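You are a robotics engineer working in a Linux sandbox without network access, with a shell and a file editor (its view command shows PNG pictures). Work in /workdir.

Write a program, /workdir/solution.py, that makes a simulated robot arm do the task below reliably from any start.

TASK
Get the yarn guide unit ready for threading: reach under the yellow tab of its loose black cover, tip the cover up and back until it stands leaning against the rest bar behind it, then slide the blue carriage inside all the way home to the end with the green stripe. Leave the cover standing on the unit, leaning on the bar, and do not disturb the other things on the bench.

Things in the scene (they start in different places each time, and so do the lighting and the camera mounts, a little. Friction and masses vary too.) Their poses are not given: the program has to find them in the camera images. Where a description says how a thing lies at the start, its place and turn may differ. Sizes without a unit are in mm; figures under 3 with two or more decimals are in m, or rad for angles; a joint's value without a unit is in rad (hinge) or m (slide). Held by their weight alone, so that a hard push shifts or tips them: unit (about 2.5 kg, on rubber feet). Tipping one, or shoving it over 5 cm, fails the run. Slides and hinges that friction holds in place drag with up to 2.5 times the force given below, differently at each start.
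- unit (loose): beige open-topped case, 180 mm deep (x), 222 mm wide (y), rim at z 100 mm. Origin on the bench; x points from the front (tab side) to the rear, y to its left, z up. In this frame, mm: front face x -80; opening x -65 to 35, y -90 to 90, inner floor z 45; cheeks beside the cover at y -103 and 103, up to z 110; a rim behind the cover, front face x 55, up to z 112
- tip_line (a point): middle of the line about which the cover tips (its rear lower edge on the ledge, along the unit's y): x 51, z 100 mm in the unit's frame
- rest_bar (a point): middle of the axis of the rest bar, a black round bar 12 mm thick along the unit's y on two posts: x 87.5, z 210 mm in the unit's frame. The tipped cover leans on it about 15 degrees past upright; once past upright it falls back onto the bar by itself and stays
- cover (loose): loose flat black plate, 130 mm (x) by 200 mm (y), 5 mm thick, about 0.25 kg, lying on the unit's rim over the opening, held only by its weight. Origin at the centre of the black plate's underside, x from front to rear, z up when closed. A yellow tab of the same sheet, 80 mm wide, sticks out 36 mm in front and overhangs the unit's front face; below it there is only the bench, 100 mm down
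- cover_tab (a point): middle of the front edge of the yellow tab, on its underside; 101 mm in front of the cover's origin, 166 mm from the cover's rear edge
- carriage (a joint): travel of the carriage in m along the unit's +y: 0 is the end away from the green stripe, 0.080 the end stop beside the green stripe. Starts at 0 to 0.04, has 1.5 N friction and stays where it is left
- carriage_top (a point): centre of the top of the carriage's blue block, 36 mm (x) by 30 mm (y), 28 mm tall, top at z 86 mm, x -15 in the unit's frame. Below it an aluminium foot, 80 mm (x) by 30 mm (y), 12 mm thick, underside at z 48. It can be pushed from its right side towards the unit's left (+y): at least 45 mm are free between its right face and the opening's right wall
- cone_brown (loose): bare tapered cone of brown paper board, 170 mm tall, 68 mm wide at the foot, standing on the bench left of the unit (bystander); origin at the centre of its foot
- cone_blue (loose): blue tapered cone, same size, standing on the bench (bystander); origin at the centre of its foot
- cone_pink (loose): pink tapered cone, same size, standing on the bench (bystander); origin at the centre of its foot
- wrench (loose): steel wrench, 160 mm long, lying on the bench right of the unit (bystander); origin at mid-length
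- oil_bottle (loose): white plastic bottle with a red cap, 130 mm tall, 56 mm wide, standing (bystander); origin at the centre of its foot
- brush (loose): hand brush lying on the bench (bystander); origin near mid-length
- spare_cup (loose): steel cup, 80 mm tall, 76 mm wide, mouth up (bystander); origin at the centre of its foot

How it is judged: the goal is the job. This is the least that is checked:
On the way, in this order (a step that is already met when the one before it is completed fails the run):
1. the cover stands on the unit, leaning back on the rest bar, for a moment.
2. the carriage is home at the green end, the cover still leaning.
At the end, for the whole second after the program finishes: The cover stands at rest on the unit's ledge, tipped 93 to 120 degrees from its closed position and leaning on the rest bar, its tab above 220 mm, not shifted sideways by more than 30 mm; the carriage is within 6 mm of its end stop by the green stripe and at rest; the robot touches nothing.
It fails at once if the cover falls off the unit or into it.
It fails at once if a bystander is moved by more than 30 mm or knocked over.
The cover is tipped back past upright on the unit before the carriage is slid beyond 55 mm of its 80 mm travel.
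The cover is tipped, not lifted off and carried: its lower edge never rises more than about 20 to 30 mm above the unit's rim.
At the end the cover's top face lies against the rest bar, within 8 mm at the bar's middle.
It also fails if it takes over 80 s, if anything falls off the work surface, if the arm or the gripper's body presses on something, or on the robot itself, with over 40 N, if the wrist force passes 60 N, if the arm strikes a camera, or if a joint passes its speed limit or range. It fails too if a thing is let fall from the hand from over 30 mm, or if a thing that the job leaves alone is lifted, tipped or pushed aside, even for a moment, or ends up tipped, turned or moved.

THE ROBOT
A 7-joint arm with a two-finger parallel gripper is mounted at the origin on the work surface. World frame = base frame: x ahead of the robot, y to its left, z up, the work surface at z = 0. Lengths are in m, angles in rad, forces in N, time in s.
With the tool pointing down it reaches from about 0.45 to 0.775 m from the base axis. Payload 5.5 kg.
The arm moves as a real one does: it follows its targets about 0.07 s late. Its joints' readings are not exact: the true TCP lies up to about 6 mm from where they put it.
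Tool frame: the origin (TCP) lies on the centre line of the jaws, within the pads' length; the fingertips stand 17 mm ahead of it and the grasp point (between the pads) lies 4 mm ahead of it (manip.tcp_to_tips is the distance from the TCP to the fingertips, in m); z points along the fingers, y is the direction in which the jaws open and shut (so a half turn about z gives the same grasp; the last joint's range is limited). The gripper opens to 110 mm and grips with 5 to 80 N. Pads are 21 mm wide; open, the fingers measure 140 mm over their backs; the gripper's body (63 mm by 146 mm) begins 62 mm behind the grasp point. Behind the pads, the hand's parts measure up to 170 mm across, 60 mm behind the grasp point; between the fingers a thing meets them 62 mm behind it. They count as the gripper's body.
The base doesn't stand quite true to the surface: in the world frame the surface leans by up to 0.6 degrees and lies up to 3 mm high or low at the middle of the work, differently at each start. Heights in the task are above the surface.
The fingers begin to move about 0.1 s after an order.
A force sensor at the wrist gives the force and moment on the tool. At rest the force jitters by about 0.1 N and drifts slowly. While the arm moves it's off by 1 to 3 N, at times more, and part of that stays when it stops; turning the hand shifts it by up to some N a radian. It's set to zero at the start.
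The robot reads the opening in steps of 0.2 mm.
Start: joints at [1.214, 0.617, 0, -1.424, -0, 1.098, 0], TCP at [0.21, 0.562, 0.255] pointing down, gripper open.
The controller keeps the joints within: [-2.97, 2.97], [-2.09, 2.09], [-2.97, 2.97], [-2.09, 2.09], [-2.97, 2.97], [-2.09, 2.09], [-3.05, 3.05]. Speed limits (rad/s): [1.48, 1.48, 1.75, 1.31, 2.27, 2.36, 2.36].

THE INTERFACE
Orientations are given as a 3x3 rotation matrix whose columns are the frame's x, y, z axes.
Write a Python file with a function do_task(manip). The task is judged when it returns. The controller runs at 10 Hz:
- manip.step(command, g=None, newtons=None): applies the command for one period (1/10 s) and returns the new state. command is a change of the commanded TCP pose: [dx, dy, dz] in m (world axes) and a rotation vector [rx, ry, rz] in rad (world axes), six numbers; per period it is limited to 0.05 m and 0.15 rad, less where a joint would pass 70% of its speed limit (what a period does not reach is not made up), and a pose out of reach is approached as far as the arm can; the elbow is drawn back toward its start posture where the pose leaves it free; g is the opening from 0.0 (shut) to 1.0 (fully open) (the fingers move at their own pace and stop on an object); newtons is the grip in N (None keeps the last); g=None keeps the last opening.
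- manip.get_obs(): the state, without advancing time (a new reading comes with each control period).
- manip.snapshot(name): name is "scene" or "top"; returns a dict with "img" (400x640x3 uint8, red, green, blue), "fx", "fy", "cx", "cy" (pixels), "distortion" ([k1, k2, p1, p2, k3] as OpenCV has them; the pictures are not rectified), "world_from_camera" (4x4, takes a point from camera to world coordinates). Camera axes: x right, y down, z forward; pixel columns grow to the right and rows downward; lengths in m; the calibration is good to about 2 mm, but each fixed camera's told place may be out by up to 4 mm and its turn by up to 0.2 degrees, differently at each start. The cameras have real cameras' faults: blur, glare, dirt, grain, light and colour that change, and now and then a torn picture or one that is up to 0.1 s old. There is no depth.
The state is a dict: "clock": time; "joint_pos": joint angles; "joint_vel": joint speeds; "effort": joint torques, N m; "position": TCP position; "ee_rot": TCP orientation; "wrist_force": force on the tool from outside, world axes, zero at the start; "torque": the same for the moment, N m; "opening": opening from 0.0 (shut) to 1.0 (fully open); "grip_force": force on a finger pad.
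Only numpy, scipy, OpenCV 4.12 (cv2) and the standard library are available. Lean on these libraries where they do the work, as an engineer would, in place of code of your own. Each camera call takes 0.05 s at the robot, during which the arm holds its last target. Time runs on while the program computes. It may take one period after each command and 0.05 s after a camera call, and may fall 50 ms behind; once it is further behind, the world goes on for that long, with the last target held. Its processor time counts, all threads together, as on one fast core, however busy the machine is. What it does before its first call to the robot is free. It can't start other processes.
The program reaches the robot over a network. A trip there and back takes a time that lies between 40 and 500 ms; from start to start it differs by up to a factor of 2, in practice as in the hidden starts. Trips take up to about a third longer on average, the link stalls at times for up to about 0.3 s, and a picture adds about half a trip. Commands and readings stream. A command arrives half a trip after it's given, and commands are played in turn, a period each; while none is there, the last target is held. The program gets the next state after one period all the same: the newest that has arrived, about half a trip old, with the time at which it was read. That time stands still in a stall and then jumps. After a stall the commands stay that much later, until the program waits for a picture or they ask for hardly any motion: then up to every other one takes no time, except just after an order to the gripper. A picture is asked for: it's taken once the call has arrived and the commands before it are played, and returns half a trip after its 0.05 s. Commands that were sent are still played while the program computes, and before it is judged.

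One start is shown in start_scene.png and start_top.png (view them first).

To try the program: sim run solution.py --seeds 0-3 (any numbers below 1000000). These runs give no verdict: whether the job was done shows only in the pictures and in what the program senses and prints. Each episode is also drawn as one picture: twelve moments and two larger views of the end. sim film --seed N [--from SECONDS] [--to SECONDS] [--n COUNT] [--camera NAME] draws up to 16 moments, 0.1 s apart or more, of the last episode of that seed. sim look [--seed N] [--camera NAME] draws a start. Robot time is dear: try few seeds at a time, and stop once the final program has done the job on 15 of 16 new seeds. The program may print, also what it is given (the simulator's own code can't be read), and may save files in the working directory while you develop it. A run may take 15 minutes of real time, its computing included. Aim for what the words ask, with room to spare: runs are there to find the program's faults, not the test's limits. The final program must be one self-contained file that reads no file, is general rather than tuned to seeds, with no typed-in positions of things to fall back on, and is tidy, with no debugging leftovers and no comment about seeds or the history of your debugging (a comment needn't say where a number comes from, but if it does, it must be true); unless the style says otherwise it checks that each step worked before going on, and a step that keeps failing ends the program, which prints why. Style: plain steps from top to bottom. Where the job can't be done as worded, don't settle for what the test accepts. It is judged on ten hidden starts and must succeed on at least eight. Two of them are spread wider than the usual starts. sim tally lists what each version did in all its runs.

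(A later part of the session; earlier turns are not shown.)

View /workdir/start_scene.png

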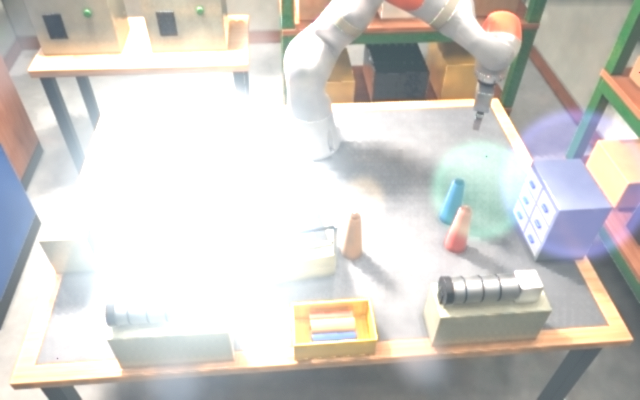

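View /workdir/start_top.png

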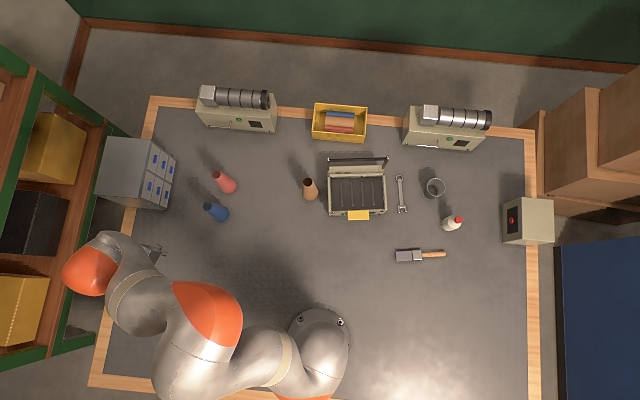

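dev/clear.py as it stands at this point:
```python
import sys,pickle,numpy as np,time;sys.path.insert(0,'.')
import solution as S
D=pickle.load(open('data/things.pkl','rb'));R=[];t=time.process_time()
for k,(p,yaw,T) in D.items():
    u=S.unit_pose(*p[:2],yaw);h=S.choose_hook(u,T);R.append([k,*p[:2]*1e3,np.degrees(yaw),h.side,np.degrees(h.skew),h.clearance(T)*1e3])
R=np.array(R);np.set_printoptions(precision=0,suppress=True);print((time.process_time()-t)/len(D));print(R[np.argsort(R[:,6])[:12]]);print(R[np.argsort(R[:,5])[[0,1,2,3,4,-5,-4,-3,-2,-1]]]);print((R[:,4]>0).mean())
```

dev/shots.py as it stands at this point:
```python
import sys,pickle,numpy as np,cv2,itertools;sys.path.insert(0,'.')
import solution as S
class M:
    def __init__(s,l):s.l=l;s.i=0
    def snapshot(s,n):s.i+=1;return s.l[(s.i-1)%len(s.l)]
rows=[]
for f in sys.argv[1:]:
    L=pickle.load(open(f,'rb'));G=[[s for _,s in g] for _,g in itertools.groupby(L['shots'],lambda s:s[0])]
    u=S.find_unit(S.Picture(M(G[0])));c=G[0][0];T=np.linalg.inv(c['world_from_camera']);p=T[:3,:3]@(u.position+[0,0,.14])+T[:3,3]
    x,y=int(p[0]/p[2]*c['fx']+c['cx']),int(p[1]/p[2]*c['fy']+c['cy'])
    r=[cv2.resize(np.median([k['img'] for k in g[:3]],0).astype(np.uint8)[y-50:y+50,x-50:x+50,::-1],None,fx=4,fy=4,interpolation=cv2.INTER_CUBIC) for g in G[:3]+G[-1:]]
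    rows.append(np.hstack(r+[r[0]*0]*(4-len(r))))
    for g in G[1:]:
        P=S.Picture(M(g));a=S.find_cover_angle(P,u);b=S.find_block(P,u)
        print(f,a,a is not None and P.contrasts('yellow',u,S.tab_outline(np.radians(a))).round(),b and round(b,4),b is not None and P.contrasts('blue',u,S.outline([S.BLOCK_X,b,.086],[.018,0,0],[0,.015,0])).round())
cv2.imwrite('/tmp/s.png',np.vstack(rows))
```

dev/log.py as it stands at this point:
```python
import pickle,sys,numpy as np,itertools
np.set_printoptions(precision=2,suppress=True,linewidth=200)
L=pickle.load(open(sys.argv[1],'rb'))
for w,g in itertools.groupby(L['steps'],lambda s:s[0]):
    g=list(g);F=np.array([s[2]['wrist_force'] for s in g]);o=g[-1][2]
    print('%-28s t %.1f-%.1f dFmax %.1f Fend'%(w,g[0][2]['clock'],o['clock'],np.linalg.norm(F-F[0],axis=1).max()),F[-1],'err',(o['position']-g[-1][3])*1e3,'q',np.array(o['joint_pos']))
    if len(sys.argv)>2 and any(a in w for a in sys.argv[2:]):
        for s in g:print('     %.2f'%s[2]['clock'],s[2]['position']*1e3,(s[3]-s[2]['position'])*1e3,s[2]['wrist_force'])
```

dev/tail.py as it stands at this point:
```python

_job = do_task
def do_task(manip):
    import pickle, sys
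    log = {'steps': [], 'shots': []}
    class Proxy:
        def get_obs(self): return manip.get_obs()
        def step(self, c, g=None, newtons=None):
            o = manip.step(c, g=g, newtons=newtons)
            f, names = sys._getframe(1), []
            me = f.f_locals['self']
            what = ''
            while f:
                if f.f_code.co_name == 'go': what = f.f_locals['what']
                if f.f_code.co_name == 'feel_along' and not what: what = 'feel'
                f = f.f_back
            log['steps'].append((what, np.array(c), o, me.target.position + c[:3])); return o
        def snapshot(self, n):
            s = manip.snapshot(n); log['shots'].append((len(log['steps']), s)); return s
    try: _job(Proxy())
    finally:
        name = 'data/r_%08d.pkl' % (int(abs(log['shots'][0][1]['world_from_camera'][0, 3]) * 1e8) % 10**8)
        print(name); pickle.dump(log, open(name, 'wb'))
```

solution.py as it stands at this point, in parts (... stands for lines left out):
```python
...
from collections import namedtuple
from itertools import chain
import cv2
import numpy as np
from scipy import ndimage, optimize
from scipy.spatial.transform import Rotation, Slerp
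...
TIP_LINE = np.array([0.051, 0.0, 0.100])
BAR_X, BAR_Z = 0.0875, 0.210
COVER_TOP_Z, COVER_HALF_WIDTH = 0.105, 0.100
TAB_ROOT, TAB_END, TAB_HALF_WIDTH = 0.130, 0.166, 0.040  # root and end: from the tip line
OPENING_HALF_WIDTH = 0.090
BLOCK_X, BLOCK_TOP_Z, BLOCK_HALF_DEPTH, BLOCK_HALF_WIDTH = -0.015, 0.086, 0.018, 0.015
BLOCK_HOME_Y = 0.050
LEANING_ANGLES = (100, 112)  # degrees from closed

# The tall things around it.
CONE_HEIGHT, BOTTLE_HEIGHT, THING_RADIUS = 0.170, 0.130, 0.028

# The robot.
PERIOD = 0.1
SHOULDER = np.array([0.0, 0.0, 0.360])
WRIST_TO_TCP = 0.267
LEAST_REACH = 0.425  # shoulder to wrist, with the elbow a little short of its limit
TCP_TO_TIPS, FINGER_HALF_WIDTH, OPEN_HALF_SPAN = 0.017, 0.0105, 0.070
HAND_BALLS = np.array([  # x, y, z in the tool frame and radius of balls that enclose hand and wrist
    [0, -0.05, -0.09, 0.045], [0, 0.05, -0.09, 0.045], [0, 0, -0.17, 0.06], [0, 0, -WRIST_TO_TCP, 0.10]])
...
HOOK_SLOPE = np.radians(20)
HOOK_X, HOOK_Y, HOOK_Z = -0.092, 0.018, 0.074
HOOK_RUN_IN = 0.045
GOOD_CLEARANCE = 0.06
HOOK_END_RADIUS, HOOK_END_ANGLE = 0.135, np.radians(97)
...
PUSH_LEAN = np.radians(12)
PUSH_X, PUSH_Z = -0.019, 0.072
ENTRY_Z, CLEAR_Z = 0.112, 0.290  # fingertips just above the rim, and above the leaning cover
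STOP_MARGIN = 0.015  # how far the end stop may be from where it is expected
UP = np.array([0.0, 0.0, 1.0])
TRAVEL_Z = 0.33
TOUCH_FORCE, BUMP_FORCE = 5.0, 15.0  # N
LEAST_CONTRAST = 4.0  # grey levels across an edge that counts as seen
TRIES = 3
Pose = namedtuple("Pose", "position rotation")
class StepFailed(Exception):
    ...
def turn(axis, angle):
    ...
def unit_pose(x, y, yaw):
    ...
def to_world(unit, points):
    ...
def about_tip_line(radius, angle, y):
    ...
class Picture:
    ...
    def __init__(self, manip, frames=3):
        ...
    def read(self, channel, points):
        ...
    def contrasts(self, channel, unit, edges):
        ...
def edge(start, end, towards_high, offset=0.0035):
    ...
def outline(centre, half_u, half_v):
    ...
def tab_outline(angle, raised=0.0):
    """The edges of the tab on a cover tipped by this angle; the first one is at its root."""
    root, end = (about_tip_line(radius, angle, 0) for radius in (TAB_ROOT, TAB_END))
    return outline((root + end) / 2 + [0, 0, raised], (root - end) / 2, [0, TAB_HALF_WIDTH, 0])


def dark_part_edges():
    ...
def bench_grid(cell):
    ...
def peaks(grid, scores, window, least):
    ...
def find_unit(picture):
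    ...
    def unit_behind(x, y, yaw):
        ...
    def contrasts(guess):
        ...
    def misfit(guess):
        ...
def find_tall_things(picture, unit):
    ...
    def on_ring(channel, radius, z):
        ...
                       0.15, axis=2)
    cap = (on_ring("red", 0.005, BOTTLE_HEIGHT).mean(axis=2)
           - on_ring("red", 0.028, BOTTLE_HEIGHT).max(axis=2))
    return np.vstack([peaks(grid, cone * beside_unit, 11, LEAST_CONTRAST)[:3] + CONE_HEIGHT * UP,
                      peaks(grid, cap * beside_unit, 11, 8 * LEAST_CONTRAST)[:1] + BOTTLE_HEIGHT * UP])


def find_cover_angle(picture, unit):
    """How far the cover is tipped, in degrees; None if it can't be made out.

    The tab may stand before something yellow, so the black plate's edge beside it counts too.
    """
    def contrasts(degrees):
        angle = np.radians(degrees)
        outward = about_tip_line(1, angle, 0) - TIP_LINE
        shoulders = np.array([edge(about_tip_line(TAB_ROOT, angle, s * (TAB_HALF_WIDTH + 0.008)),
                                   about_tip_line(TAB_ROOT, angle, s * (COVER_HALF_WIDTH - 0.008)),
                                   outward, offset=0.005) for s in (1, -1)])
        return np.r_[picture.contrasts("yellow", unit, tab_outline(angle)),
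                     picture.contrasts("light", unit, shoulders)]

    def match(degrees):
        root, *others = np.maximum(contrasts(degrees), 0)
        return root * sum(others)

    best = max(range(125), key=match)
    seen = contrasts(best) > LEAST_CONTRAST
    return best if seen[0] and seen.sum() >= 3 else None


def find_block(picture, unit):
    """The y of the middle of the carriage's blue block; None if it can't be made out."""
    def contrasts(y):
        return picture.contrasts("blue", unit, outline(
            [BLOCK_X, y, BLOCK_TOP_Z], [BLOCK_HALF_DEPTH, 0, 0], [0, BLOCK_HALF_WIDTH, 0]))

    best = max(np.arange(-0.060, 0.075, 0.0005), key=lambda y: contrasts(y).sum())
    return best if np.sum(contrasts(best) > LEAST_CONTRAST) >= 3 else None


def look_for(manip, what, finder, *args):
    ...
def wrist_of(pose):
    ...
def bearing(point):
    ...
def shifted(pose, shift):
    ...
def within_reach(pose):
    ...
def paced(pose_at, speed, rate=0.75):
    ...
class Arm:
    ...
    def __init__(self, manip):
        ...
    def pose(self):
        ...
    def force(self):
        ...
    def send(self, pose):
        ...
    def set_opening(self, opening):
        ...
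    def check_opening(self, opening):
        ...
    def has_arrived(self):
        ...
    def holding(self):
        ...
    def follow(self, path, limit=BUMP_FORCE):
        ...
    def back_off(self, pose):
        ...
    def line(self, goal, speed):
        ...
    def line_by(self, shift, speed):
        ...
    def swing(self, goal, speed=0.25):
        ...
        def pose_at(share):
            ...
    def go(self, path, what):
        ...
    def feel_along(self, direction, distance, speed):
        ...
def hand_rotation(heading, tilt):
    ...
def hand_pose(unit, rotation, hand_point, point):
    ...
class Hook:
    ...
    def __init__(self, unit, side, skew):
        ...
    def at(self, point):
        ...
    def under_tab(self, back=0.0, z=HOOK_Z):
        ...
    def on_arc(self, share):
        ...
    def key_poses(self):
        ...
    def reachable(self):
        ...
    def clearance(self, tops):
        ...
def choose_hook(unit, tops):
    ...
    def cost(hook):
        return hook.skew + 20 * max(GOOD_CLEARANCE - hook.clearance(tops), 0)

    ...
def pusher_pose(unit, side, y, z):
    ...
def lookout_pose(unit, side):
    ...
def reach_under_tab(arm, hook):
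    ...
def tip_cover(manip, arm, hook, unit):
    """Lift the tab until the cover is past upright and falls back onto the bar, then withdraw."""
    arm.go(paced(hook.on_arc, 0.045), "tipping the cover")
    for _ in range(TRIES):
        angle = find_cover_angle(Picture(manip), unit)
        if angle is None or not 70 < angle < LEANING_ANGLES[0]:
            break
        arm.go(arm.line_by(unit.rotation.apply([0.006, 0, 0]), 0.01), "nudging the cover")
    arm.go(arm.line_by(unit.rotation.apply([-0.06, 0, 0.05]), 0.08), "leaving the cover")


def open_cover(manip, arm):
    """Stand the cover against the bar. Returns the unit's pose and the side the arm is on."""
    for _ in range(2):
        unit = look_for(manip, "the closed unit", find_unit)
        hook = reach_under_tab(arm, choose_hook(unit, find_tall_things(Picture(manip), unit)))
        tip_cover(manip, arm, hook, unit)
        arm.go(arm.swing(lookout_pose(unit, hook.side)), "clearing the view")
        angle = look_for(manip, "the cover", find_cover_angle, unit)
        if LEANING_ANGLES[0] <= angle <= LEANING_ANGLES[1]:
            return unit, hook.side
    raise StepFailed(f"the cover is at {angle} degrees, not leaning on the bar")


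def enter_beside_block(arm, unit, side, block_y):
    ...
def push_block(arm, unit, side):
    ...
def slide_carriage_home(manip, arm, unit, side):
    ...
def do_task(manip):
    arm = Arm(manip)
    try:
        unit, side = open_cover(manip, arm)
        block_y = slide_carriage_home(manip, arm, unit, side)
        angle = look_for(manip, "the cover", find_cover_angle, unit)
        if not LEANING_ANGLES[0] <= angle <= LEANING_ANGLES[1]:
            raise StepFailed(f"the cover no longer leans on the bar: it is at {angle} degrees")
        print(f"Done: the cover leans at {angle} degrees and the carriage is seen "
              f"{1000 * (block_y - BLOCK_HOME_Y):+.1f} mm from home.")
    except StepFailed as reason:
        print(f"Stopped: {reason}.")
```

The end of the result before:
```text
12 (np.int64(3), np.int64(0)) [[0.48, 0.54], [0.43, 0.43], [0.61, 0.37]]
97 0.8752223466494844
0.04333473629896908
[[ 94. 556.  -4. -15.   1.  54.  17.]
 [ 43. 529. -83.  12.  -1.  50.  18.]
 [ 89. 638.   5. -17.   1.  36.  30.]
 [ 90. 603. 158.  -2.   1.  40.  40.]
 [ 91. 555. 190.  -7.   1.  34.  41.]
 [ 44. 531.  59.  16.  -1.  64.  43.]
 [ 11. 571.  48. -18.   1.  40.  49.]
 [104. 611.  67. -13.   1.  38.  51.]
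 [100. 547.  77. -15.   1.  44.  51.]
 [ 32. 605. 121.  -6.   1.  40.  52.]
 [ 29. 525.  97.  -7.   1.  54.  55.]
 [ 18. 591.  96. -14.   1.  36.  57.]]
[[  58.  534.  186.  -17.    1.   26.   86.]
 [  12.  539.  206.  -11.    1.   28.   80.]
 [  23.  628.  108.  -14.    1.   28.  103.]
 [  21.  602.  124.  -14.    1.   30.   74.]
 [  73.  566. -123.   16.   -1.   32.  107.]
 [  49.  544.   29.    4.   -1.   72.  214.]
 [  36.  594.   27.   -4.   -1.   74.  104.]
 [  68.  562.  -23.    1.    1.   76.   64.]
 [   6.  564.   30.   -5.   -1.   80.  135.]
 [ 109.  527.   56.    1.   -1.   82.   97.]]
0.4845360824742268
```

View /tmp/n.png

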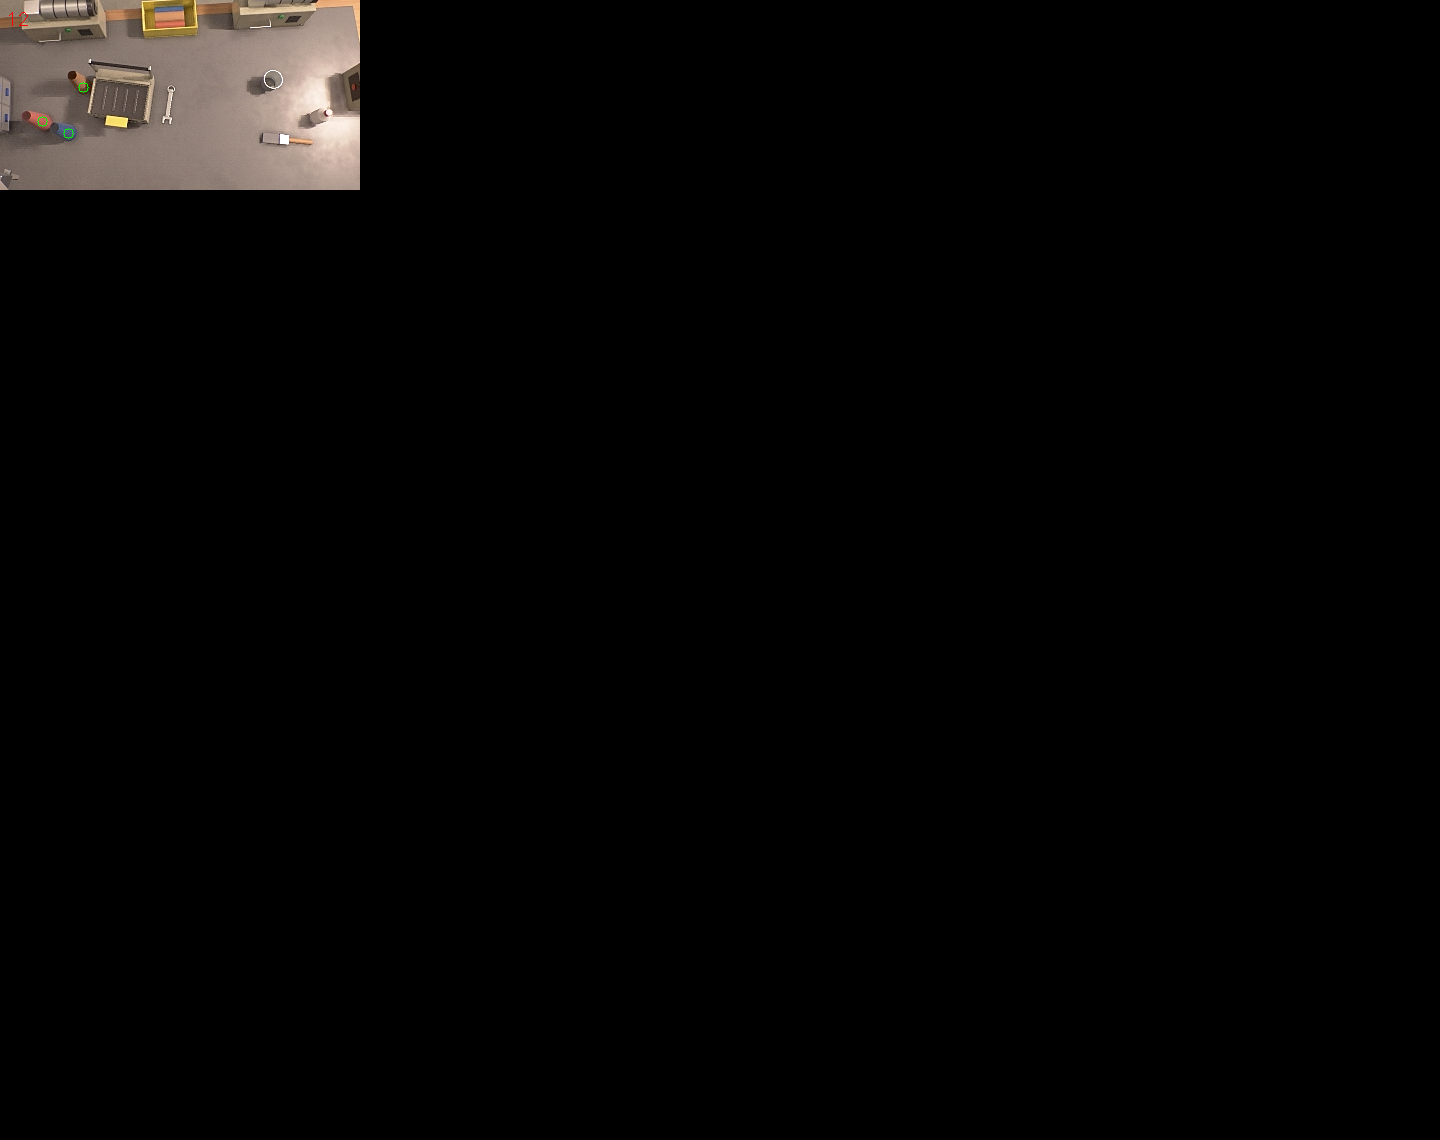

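```bash
cd /workdir; python3 - <<'E'
s=open('solution.py').read()
a='''        return hook.skew + 20 * max(GOOD_CLEARANCE - hook.clearance(tops), 0)'''
assert a in s
s=s.replace(a,'''        lack = max(GOOD_CLEARANCE - hook.clearance(tops), 0)
        return (hook.skew / np.radians(70)) ** 4 + (lack / 0.04) ** 2''')
open('solution.py','w').write(s)
t=open('dev/tail.py').read()
t=t.replace("_job = do_task\n","""_job = do_task
_ch = choose_hook
def choose_hook(unit, tops):
    h = _ch(unit, tops); print('unit', unit.position.round(3), round(np.degrees(unit.rotation.as_rotvec()[2]), 1), 'side', h.side, 'skew', round(np.degrees(h.skew)), 'clear', round(h.clearance(tops), 3)); return h
_fa = Arm.feel_along
def _feel(s, d, dist, v):
    p = s.target.position; r = _fa(s, d, dist, v); print('feel', r, round(1e3 * ((s.target.position - p) @ d + (.003 if r else 0)), 1)); return r
Arm.feel_along = _feel
""").replace("if f.f_code.co_name == 'feel_along' and not what: what = 'feel'","if f.f_code.co_name in ('feel_along', 'push_block', 'reach_under_tab') and not what: what = f.f_code.co_name")
open('dev/tail.py','w').write(t)
E
python3 dev/clear.py | tail -24; cat solution.py dev/tail.py > dev/logged.py; sim run dev/logged.py --seeds 94,43,10,12,68,11
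```

```text
0.04222369946391752
[[ 94. 556.  -4. -15.   1.  54.  17.]
 [ 43. 529. -83.  12.  -1.  50.  18.]
 [ 89. 638.   5. -17.   1.  36.  30.]
 [  6. 564.  30.  -5.   1.  62.  30.]
 [109. 527.  56.   1.   1.  70.  33.]
 [ 90. 603. 158.  -2.   1.  40.  40.]
 [ 91. 555. 190.  -7.   1.  34.  41.]
 [ 36. 594.  27.  -4.   1.  58.  42.]
 [ 63. 606.  64.  -0.   1.  56.  42.]
 [ 44. 531.  59.  16.  -1.  64.  43.]
 [ 11. 571.  48. -18.   1.  40.  49.]
 [104. 611.  67. -13.   1.  38.  51.]]
[[  58.  534.  186.  -17.    1.   26.   86.]
 [  12.  539.  206.  -11.    1.   28.   80.]
 [  23.  628.  108.  -14.    1.   28.  103.]
 [  21.  602.  124.  -14.    1.   30.   74.]
 [  73.  566. -123.   16.   -1.   32.  107.]
 [ 109.  527.   56.    1.    1.   70.   33.]
 [  79.  539. -130.  -16.    1.   70.   62.]
 [   2.  547. -140.  -14.   -1.   70.  204.]
 [  85.  592.   23.   -2.   -1.   70.  238.]
 [  49.  544.   29.    4.   -1.   72.  214.]]
0.5154639175257731
seed 94: ran (53.33 s, 1.58 s of it while the program computed)
  peaks (forces smoothed over 0.04 s; joint_speed as a share of its limit): {'wrist_N': 12.34, 'joint_speed': 0.43}
  printed:
    unit [0.557 0.002 0.   ] -15.4 side 1 skew 52 clear 0.024
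    feel False 40.0
    feel True 11.8
    Done: the cover leans at 103 degrees and the carriage is seen -0.5 mm from home.
    data/r_24627180.pkl
seed 43: ran (58.69 s, 0.87 s of it while the program computed)
  peaks (forces smoothed over 0.04 s; joint_speed as a share of its limit): {'wrist_N': 10.7, 'joint_speed': 0.45}
  printed:
    unit [ 0.528 -0.08   0.   ] 11.7 side -1 skew 50 clear 0.02
    feel False 40.0
    feel True 10.0
    Done: the cover leans at 103 degrees and the carriage is seen +2.0 mm from home.
    data/r_24951378.pkl
seed 10: ran (27.75 s, 1.54 s of it while the program computed)
  peaks (forces smoothed over 0.04 s; joint_speed as a share of its limit): {'wrist_N': 7.09, 'joint_speed': 0.51}
  printed:
    unit [ 0.639 -0.081  0.   ] -12.2 side 1 skew 50 clear 0.121
    Stopped: the top camera does not show the closed unit.
    data/r_26579960.pkl
seed 12: ran (27.29 s, 1.07 s of it while the program computed)
  peaks (forces smoothed over 0.04 s; joint_speed as a share of its limit): {'wrist_N': 2.62, 'joint_speed': 0.49}
  printed:
    unit [0.543 0.208 0.   ] -10.8 side 1 skew 28 clear 0.077
    Stopped: the top camera does not show the closed unit.
    data/r_23055368.pkl
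seed 68: ran (54.46 s, 0.81 s of it while the program computed)
  peaks (forces smoothed over 0.04 s; joint_speed as a share of its limit): {'wrist_N': 14.66, 'joint_speed': 0.46}
  printed:
    unit [ 0.596 -0.016  0.   ] 4.6 side -1 skew 58 clear 0.104
    feel False 40.0
    feel True 8.8
    Done: the cover leans at 105 degrees and the carriage is seen +0.0 mm from home.
    data/r_22281554.pkl
seed 11: ran (54.06 s, 0.9 s of it while the program computed)
  peaks (forces smoothed over 0.04 s; joint_speed as a share of its limit): {'wrist_N': 14.17, 'joint_speed': 0.48}
  printed:
    unit [0.587 0.046 0.   ] -16.4 side 1 skew 40 clear 0.053
    feel False 40.0
    feel True 13.2
    Stopped: the cover no longer leans on the bar: it is at 17 degrees.
    data/r_22174275.pkl
seed 10 drawn, picture: /workdir/pics/film_15_10.png
seed 11 drawn, picture: /workdir/pics/film_15_11.png
seed 12 drawn, picture: /workdir/pics/film_15_12.png
seed 43 drawn, picture: /workdir/pics/film_15_43.png
seed 68 drawn, picture: /workdir/pics/film_15_68.png
seed 94 drawn, picture: /workdir/pics/film_15_94.png
6 run
```

```bash
cd /workdir; python3 dev/shots.py data/r_26579960.pkl data/r_23055368.pkl data/r_22174275.pkl data/r_24627180.pkl data/r_24951378.pkl; python3 dev/log.py data/r_26579960.pkl;  python3 dev/log.py data/r_23055368.pkl
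```

View /tmp/s.png

```text
data/r_26579960.pkl 103 [43. 19. 50. 60.] -0.0125 [30. 10. 17. 25.]
data/r_26579960.pkl 15 [19.  8.  1. -0.] -0.012 [45. 31. 48. 45.]
data/r_23055368.pkl 105 [18. 28. 39. 40.] None False
data/r_23055368.pkl 19 [14.  2.  1. -1.] 0.004 [47. 49. 41. 36.]
data/r_22174275.pkl 106 [ 8.  8.  7. 15.] 0.003 [32.  1.  7. 21.]
data/r_22174275.pkl 105 [20. 19. 28. 32.] 0.0065 [41. 33. 40. 40.]
data/r_22174275.pkl 17 [13. 10. -1.  1.] 0.048 [41. 31. 36. 38.]
data/r_24627180.pkl 103 [36. 25. 60. 59.] -0.0165 [27. 20. 19. 20.]
data/r_24627180.pkl 103 [31. 20. 48. 53.] -0.018 [32. 29. 27. 25.]
data/r_24627180.pkl 103 [30. 20. 44. 51.] 0.0495 [37. 32. 32. 31.]
data/r_24951378.pkl 103 [40. 19. 63. 62.] -0.0105 [41. 27. 34. 28.]
data/r_24951378.pkl 103 [40. 18. 63. 62.] -0.012 [53. 47. 45. 44.]
data/r_24951378.pkl 18 [23.  1. -0. -0.] 0.052 [54. 51. 44. 47.]
reach_under_tab              t 2.3-2.3 dFmax 0.0 Fend [-0.01 -0.21 -0.01] err [-0.01 -0.    0.  ] q [ 1.21  0.62  0.   -1.42  0.    1.1  -0.  ]
rising                       t 2.3-3.3 dFmax 2.6 Fend [ 0.11 -0.03  0.07] err [0.07 0.01 0.05] q [ 1.21  0.55 -0.   -1.33  0.    1.26  0.  ]
going to the unit            t 3.4-6.3 dFmax 2.5 Fend [ 0.03 -0.22 -0.05] err [-0.02 -0.05  0.03] q [ 0.92  0.67 -0.48 -2.05 -1.19  1.04 -0.57]
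going down beside the tab    t 6.5-9.1 dFmax 1.8 Fend [ 0.24 -0.57  0.31] err [-0.   -0.06  0.05] q [ 0.92  1.15 -0.42 -1.99 -1.23  0.86 -0.17]
reach_under_tab              t 9.2-11.0 dFmax 0.6 Fend [-0.09 -0.59  0.02] err [-0.13  0.25  0.03] q [ 0.88  1.18 -0.51 -1.99 -1.3   0.77 -0.14]
tipping the cover            t 11.1-17.2 dFmax 2.0 Fend [-0.06 -0.59  0.08] err [-0.43  0.06  0.1 ] q [ 0.66  0.91 -0.59 -1.71 -1.23  0.8  -0.73]
leaving the cover            t 18.4-19.6 dFmax 3.1 Fend [-0.1  -0.45  0.05] err [ 0.09 -0.02 -0.02] q [ 0.77  0.74 -0.62 -1.88 -1.24  0.85 -0.74]
clearing the view            t 19.8-21.9 dFmax 2.5 Fend [ 0.05 -0.5  -0.18] err [0.02 0.01 0.03] q [ 0.55  0.37  0.03 -1.6  -0.01  1.17 -1.56]
reach_under_tab              t 2.1-2.1 dFmax 0.0 Fend [-0.23  0.03  0.03] err [0.04 0.01 0.02] q [ 1.21  0.62 -0.   -1.42 -0.    1.1  -0.  ]
rising                       t 2.2-3.2 dFmax 0.9 Fend [0.01 0.04 0.15] err [ 0.04  0.04 -0.  ] q [ 1.21  0.55 -0.   -1.33  0.    1.26  0.  ]
going to the unit            t 3.3-6.2 dFmax 1.7 Fend [-0.04  0.03  0.13] err [0.01 0.03 0.03] q [ 1.39  0.63 -0.27 -2.05 -1.08  1.25 -0.53]
going down beside the tab    t 6.3-9.1 dFmax 1.1 Fend [-0.21  0.27  0.62] err [0.03 0.01 0.02] q [ 1.45  1.12 -0.32 -1.94 -1.04  1.01 -0.25]
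reach_under_tab              t 9.2-11.1 dFmax 0.6 Fend [ 0.16 -0.19  0.29] err [-0.29  0.23  0.02] q [ 1.43  1.15 -0.42 -1.96 -1.08  0.9  -0.24]
tipping the cover            t 11.2-17.1 dFmax 1.7 Fend [-0.17 -0.17  0.4 ] err [-0.57  0.1   0.12] q [ 1.21  0.86 -0.61 -1.87 -1.22  0.83 -0.65]
leaving the cover            t 18.2-19.4 dFmax 1.2 Fend [-0.02 -0.15  0.44] err [ 0.09 -0.    0.  ] q [ 1.33  0.69 -0.6  -1.97 -1.18  0.95 -0.7 ]
clearing the view            t 19.5-21.5 dFmax 1.7 Fend [-0.12 -0.13  0.16] err [ 0.12 -0.01  0.01] q [ 1.06  0.37  0.   -1.6  -0.    1.17 -1.57]
```

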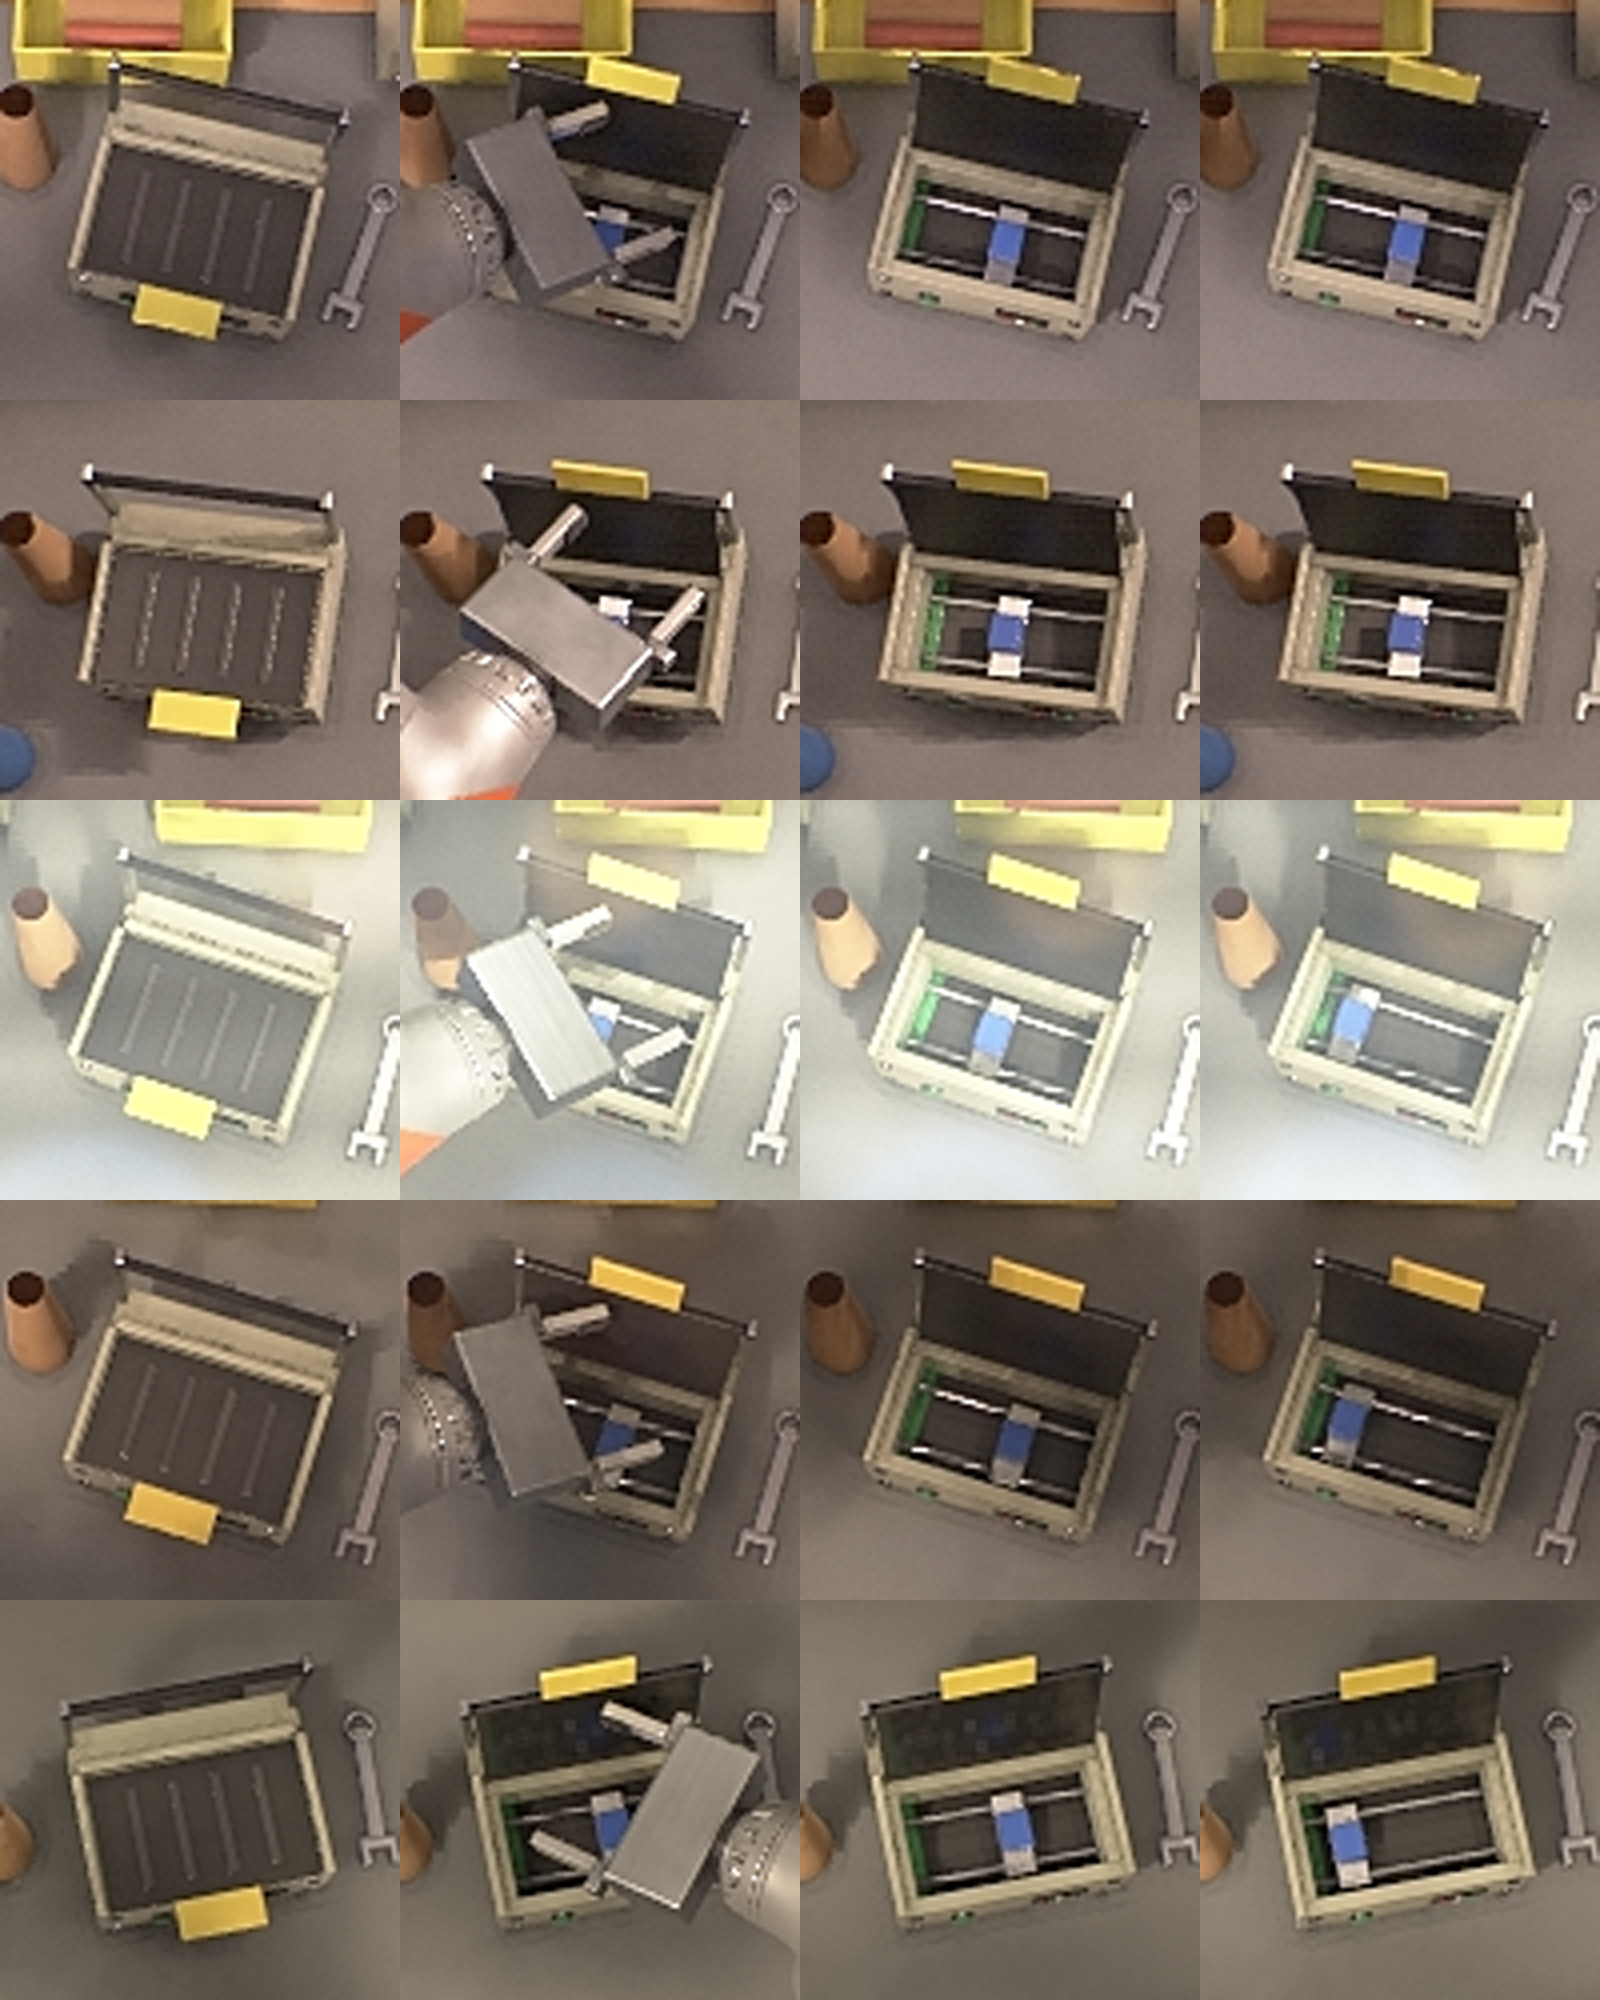

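```bash
cd /workdir; python3 - <<'E'
s=open('solution.py').read()
def rep(a,b):
    global s
    assert a in s,a
    s=s.replace(a,b)
def between(a,b,new):
    global s
    i=s.index(a);j=s.index(b,i) if b else len(s)
    s=s[:i]+new+s[j:]
between("def find_cover_angle(","def find_block(",'''def find_cover_angle(picture, unit):
    """How far the cover is tipped, in degrees; None if it can't be made out.

    The tab may stand before something yellow, so the black plate's edge beside it counts too.
    """
    def contrasts(degrees):
        """Of the tab's face against the plate, then of each edge."""
        angle = np.radians(degrees)
        outward = about_tip_line(1, angle, 0) - TIP_LINE

        def plate_end(first_y, last_y, offset):
            return edge(about_tip_line(TAB_ROOT, angle, first_y),
                        about_tip_line(TAB_ROOT, angle, last_y), outward, offset)

        yellow = np.array([plate_end(-0.03, 0.03, 0.018), *tab_outline(angle)])
        shoulders = np.array([plate_end(s * 0.05, s * 0.09, 0.005) for s in (1, -1)])
        return np.r_[picture.contrasts("yellow", unit, yellow),
                     picture.contrasts("light", unit, shoulders)]

    def match(degrees):
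        face, *edges = np.maximum(contrasts(degrees), 0)
        return face * np.sqrt(edges).sum() ** 2

    best = max(range(125), key=match)
    face, *edges = contrasts(best) > LEAST_CONTRAST
    return best if face and sum(edges) >= 3 else None


''')
rep('''    """The edges of the tab on a cover tipped by this angle; the first one is at its root."""''','''    """The edges of the tab on a cover tipped by this angle."""''')
rep('''            return unit, hook.side
''','''            return unit, hook.side
        if angle > CLOSED_ANGLE:
            break
''')
rep("LEANING_ANGLES = (100, 112)  # degrees from closed","CLOSED_ANGLE, LEANING_ANGLES = 8, (100, 112)  # degrees")
open('solution.py','w').write(s)
E
cat > dev/margin.py <<'E'
import sys,pickle,numpy as np,itertools,builtins,glob;sys.path.insert(0,'.')
import solution as S
class M:
    def __init__(s,l):s.l=l;s.i=0
    def snapshot(s,n):s.i+=1;return s.l[(s.i-1)%len(s.l)]
last={}
def mx(*a,key=None):
    if key and key.__name__=='match':
        v=np.array([key(d) for d in a[0]]);b=v.argmax();o=np.where(abs(np.arange(125)-b)>12,v,0);last['m']=(int(o.argmax()),round(float(v[b]/max(o.max(),1)),1));return int(b)
    return builtins.max(*a,key=key)
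S.max=mx
for f in sys.argv[1:]:
    L=pickle.load(open(f,'rb'));G=[[s for _,s in g] for _,g in itertools.groupby(L['shots'],lambda s:s[0])]
    u=S.find_unit(S.Picture(M(G[0])))
    print(f,[(S.find_cover_angle(S.Picture(M(g)),u),last['m']) for g in G])
E
python3 dev/margin.py data/r_*.pkl
cat solution.py dev/tail.py > dev/probe.py; cat >> dev/probe.py <<'E'
_pb = push_block
def push_block(arm, unit, side):
    def where(tag):
        p = unit.rotation.inv().apply(arm.target.position + arm.target.rotation.apply([0,0,TCP_TO_TIPS]) - unit.position); print(tag, (p*1e3).round(1))
    ax = unit.rotation.apply(np.eye(3)); home = arm.target
    arm.feel_along(-ax[1], 0.07, 0.005); where('right wall (3 mm backed)')
    arm.go(arm.line(home, .03), 'x')
    arm.go(arm.line(pusher_pose(unit, side, .02, PUSH_Z), .03), 'x')
    arm.feel_along(ax[1], 0.03, 0.003); where('stop (3 mm backed)')
    raise StepFailed('probe done')
E
sim run dev/probe.py --seeds 10
```

```text
data/r_22174275.pkl [(1, (14, 9.5)), (106, (16, 33.2)), (106, (17, 3.9)), (106, (17, 2.2))]
data/r_22281554.pkl [(2, (15, 6.9)), (106, (17, 59.0)), (106, (28, 16.8)), (106, (17, 35.8))]
data/r_23055368.pkl [(3, (16, 6.6)), (106, (61, 177.3)), (106, (21, 8.4))]
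data/r_23561736.pkl [(1, (14, 6.8)), (106, (14, 75.3)), (106, (16, 5.6)), (106, (16, 6.1))]
data/r_24627180.pkl [(2, (15, 5.2)), (102, (40, 148.4)), (106, (18, 5.2)), (106, (18, 4.9))]
data/r_24951378.pkl [(2, (15, 6.2)), (103, (33, 158.7)), (103, (21, 8.2)), (103, (20, 5.7))]
data/r_26579960.pkl [(0, (13, 6.2)), (103, (13, 46.1)), (105, (15, 2.9))]
seed 10: ran (51.15 s, 0.77 s of it while the program computed)
  peaks (forces smoothed over 0.04 s; joint_speed as a share of its limit): {'wrist_N': 16.41, 'joint_speed': 0.51}
  printed:
    unit [ 0.639 -0.081  0.   ] -12.2 side 1 skew 50 clear 0.121
    feel False 40.0
    feel True 24.5
    right wall (3 mm backed) [-19. -79.  72.]
    feel True 12.1
    stop (3 mm backed) [-19.   18.6  72. ]
    Stopped: probe done.
    data/r_26579960.pkl
seed 10 drawn, picture: /workdir/pics/film_16_10.png
1 run
```

```bash
cd /workdir; python3 - <<'E'
s=open('solution.py').read()
def rep(a,b):
    global s
    assert a in s,a
    s=s.replace(a,b)
rep("best = max(range(125), key=match)","best = max(chain(CLOSED_ANGLES, RISING_ANGLES, LEANING_ANGLES), key=match)")
rep("CLOSED_ANGLE, LEANING_ANGLES = 8, (100, 112)  # degrees","CLOSED_ANGLES, RISING_ANGLES, LEANING_ANGLES = range(0, 5), range(65, 100), range(100, 113)  # degrees")
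rep("if angle > CLOSED_ANGLE:","if angle not in CLOSED_ANGLES:")
rep("if LEANING_ANGLES[0] <= angle <= LEANING_ANGLES[1]:","if angle in LEANING_ANGLES:")
rep("if not LEANING_ANGLES[0] <= angle <= LEANING_ANGLES[1]:","if angle not in LEANING_ANGLES:")
rep('''        angle = find_cover_angle(Picture(manip), unit)
        if angle is None or not 70 < angle < LEANING_ANGLES[0]:
''','''        if find_cover_angle(Picture(manip), unit) not in RISING_ANGLES:
''')
open('solution.py','w').write(s)
E
python3 - <<'E'
import sys,pickle,glob,itertools;sys.path.insert(0,'/workdir')
import solution as S
class M:
    def __init__(s,l):s.l=l;s.i=0
    def snapshot(s,n):s.i+=1;return s.l[(s.i-1)%len(s.l)]
for f in glob.glob('/workdir/data/r_*'):
    L=pickle.load(open(f,'rb'));G=[[s for _,s in g] for _,g in itertools.groupby(L['shots'],lambda s:s[0])]
    u=S.find_unit(S.Picture(M(G[0])));print([S.find_cover_angle(S.Picture(M(g)),u) for g in G])
E
mk(){ cat solution.py dev/tail.py > dev/$1.py; cat >> dev/$1.py <<E
_hp = hand_pose
def hand_pose(unit, rotation, hand_point, point):
    return _hp(unit, rotation, hand_point, np.array(point) + $2)
_fc = find_cover_angle
def find_cover_angle(*a):
    r = _fc(*a); print('angle', r); return r
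$3
E
}
mk errA "[0.016,0.017,0]"; mk errB "[-0.014,-0.008,0.005]"; mk errC "[0,0,0]" "choose_hook = lambda u, t: Hook(u, -1, np.radians(82))"
sim run dev/errA.py --seeds 2; sim run dev/errB.py --seeds 12; sim run dev/errC.py --seeds 109
```

```text
[2, 102, 106, 106]
[2, 106, 106, 106]
[3, 106, 106]
[0, 103, 105]
[2, 103, 103, 103]
[1, 106, 106, 106]
[1, 106, 106, 106]
seed 2: ran (19.67 s, 0.17 s of it while the program computed)
  peaks (forces smoothed over 0.04 s; joint_speed as a share of its limit): {'wrist_N': 23.49, 'joint_speed': 0.43}
  printed:
    unit [ 0.547 -0.14   0.   ] -14.1 side 1 skew 66 clear 0.07
    Stopped: the hand bumped into something while tipping the cover.
    data/r_22748434.pkl
seed 2 drawn, picture: /workdir/pics/film_17_2.png
1 run
seed 12: ran (56.13 s, 0.78 s of it while the program computed)
  peaks (forces smoothed over 0.04 s; joint_speed as a share of its limit): {'wrist_N': 16.6, 'joint_speed': 0.48}
  printed:
    unit [0.543 0.208 0.   ] -10.8 side 1 skew 30 clear 0.086
    angle 92
    angle 106
    angle 106
    feel False 40.0
    feel True 18.2
    angle 106
    Done: the cover leans at 106 degrees and the carriage is seen -3.0 mm from home.
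    data/r_23055368.pkl
seed 12 drawn, picture: /workdir/pics/film_18_12.png
1 run
seed 109: ran (58.18 s, 0.41 s of it while the program computed)
  peaks (forces smoothed over 0.04 s; joint_speed as a share of its limit): {'wrist_N': 10.18, 'joint_speed': 0.43}
  printed:
    angle 106
    angle 106
    feel False 40.0
    feel True 18.8
    angle 106
    Done: the cover leans at 106 degrees and the carriage is seen +0.5 mm from home.
    data/r_22881871.pkl
seed 109 drawn, picture: /workdir/pics/film_19_109.png
1 run
```

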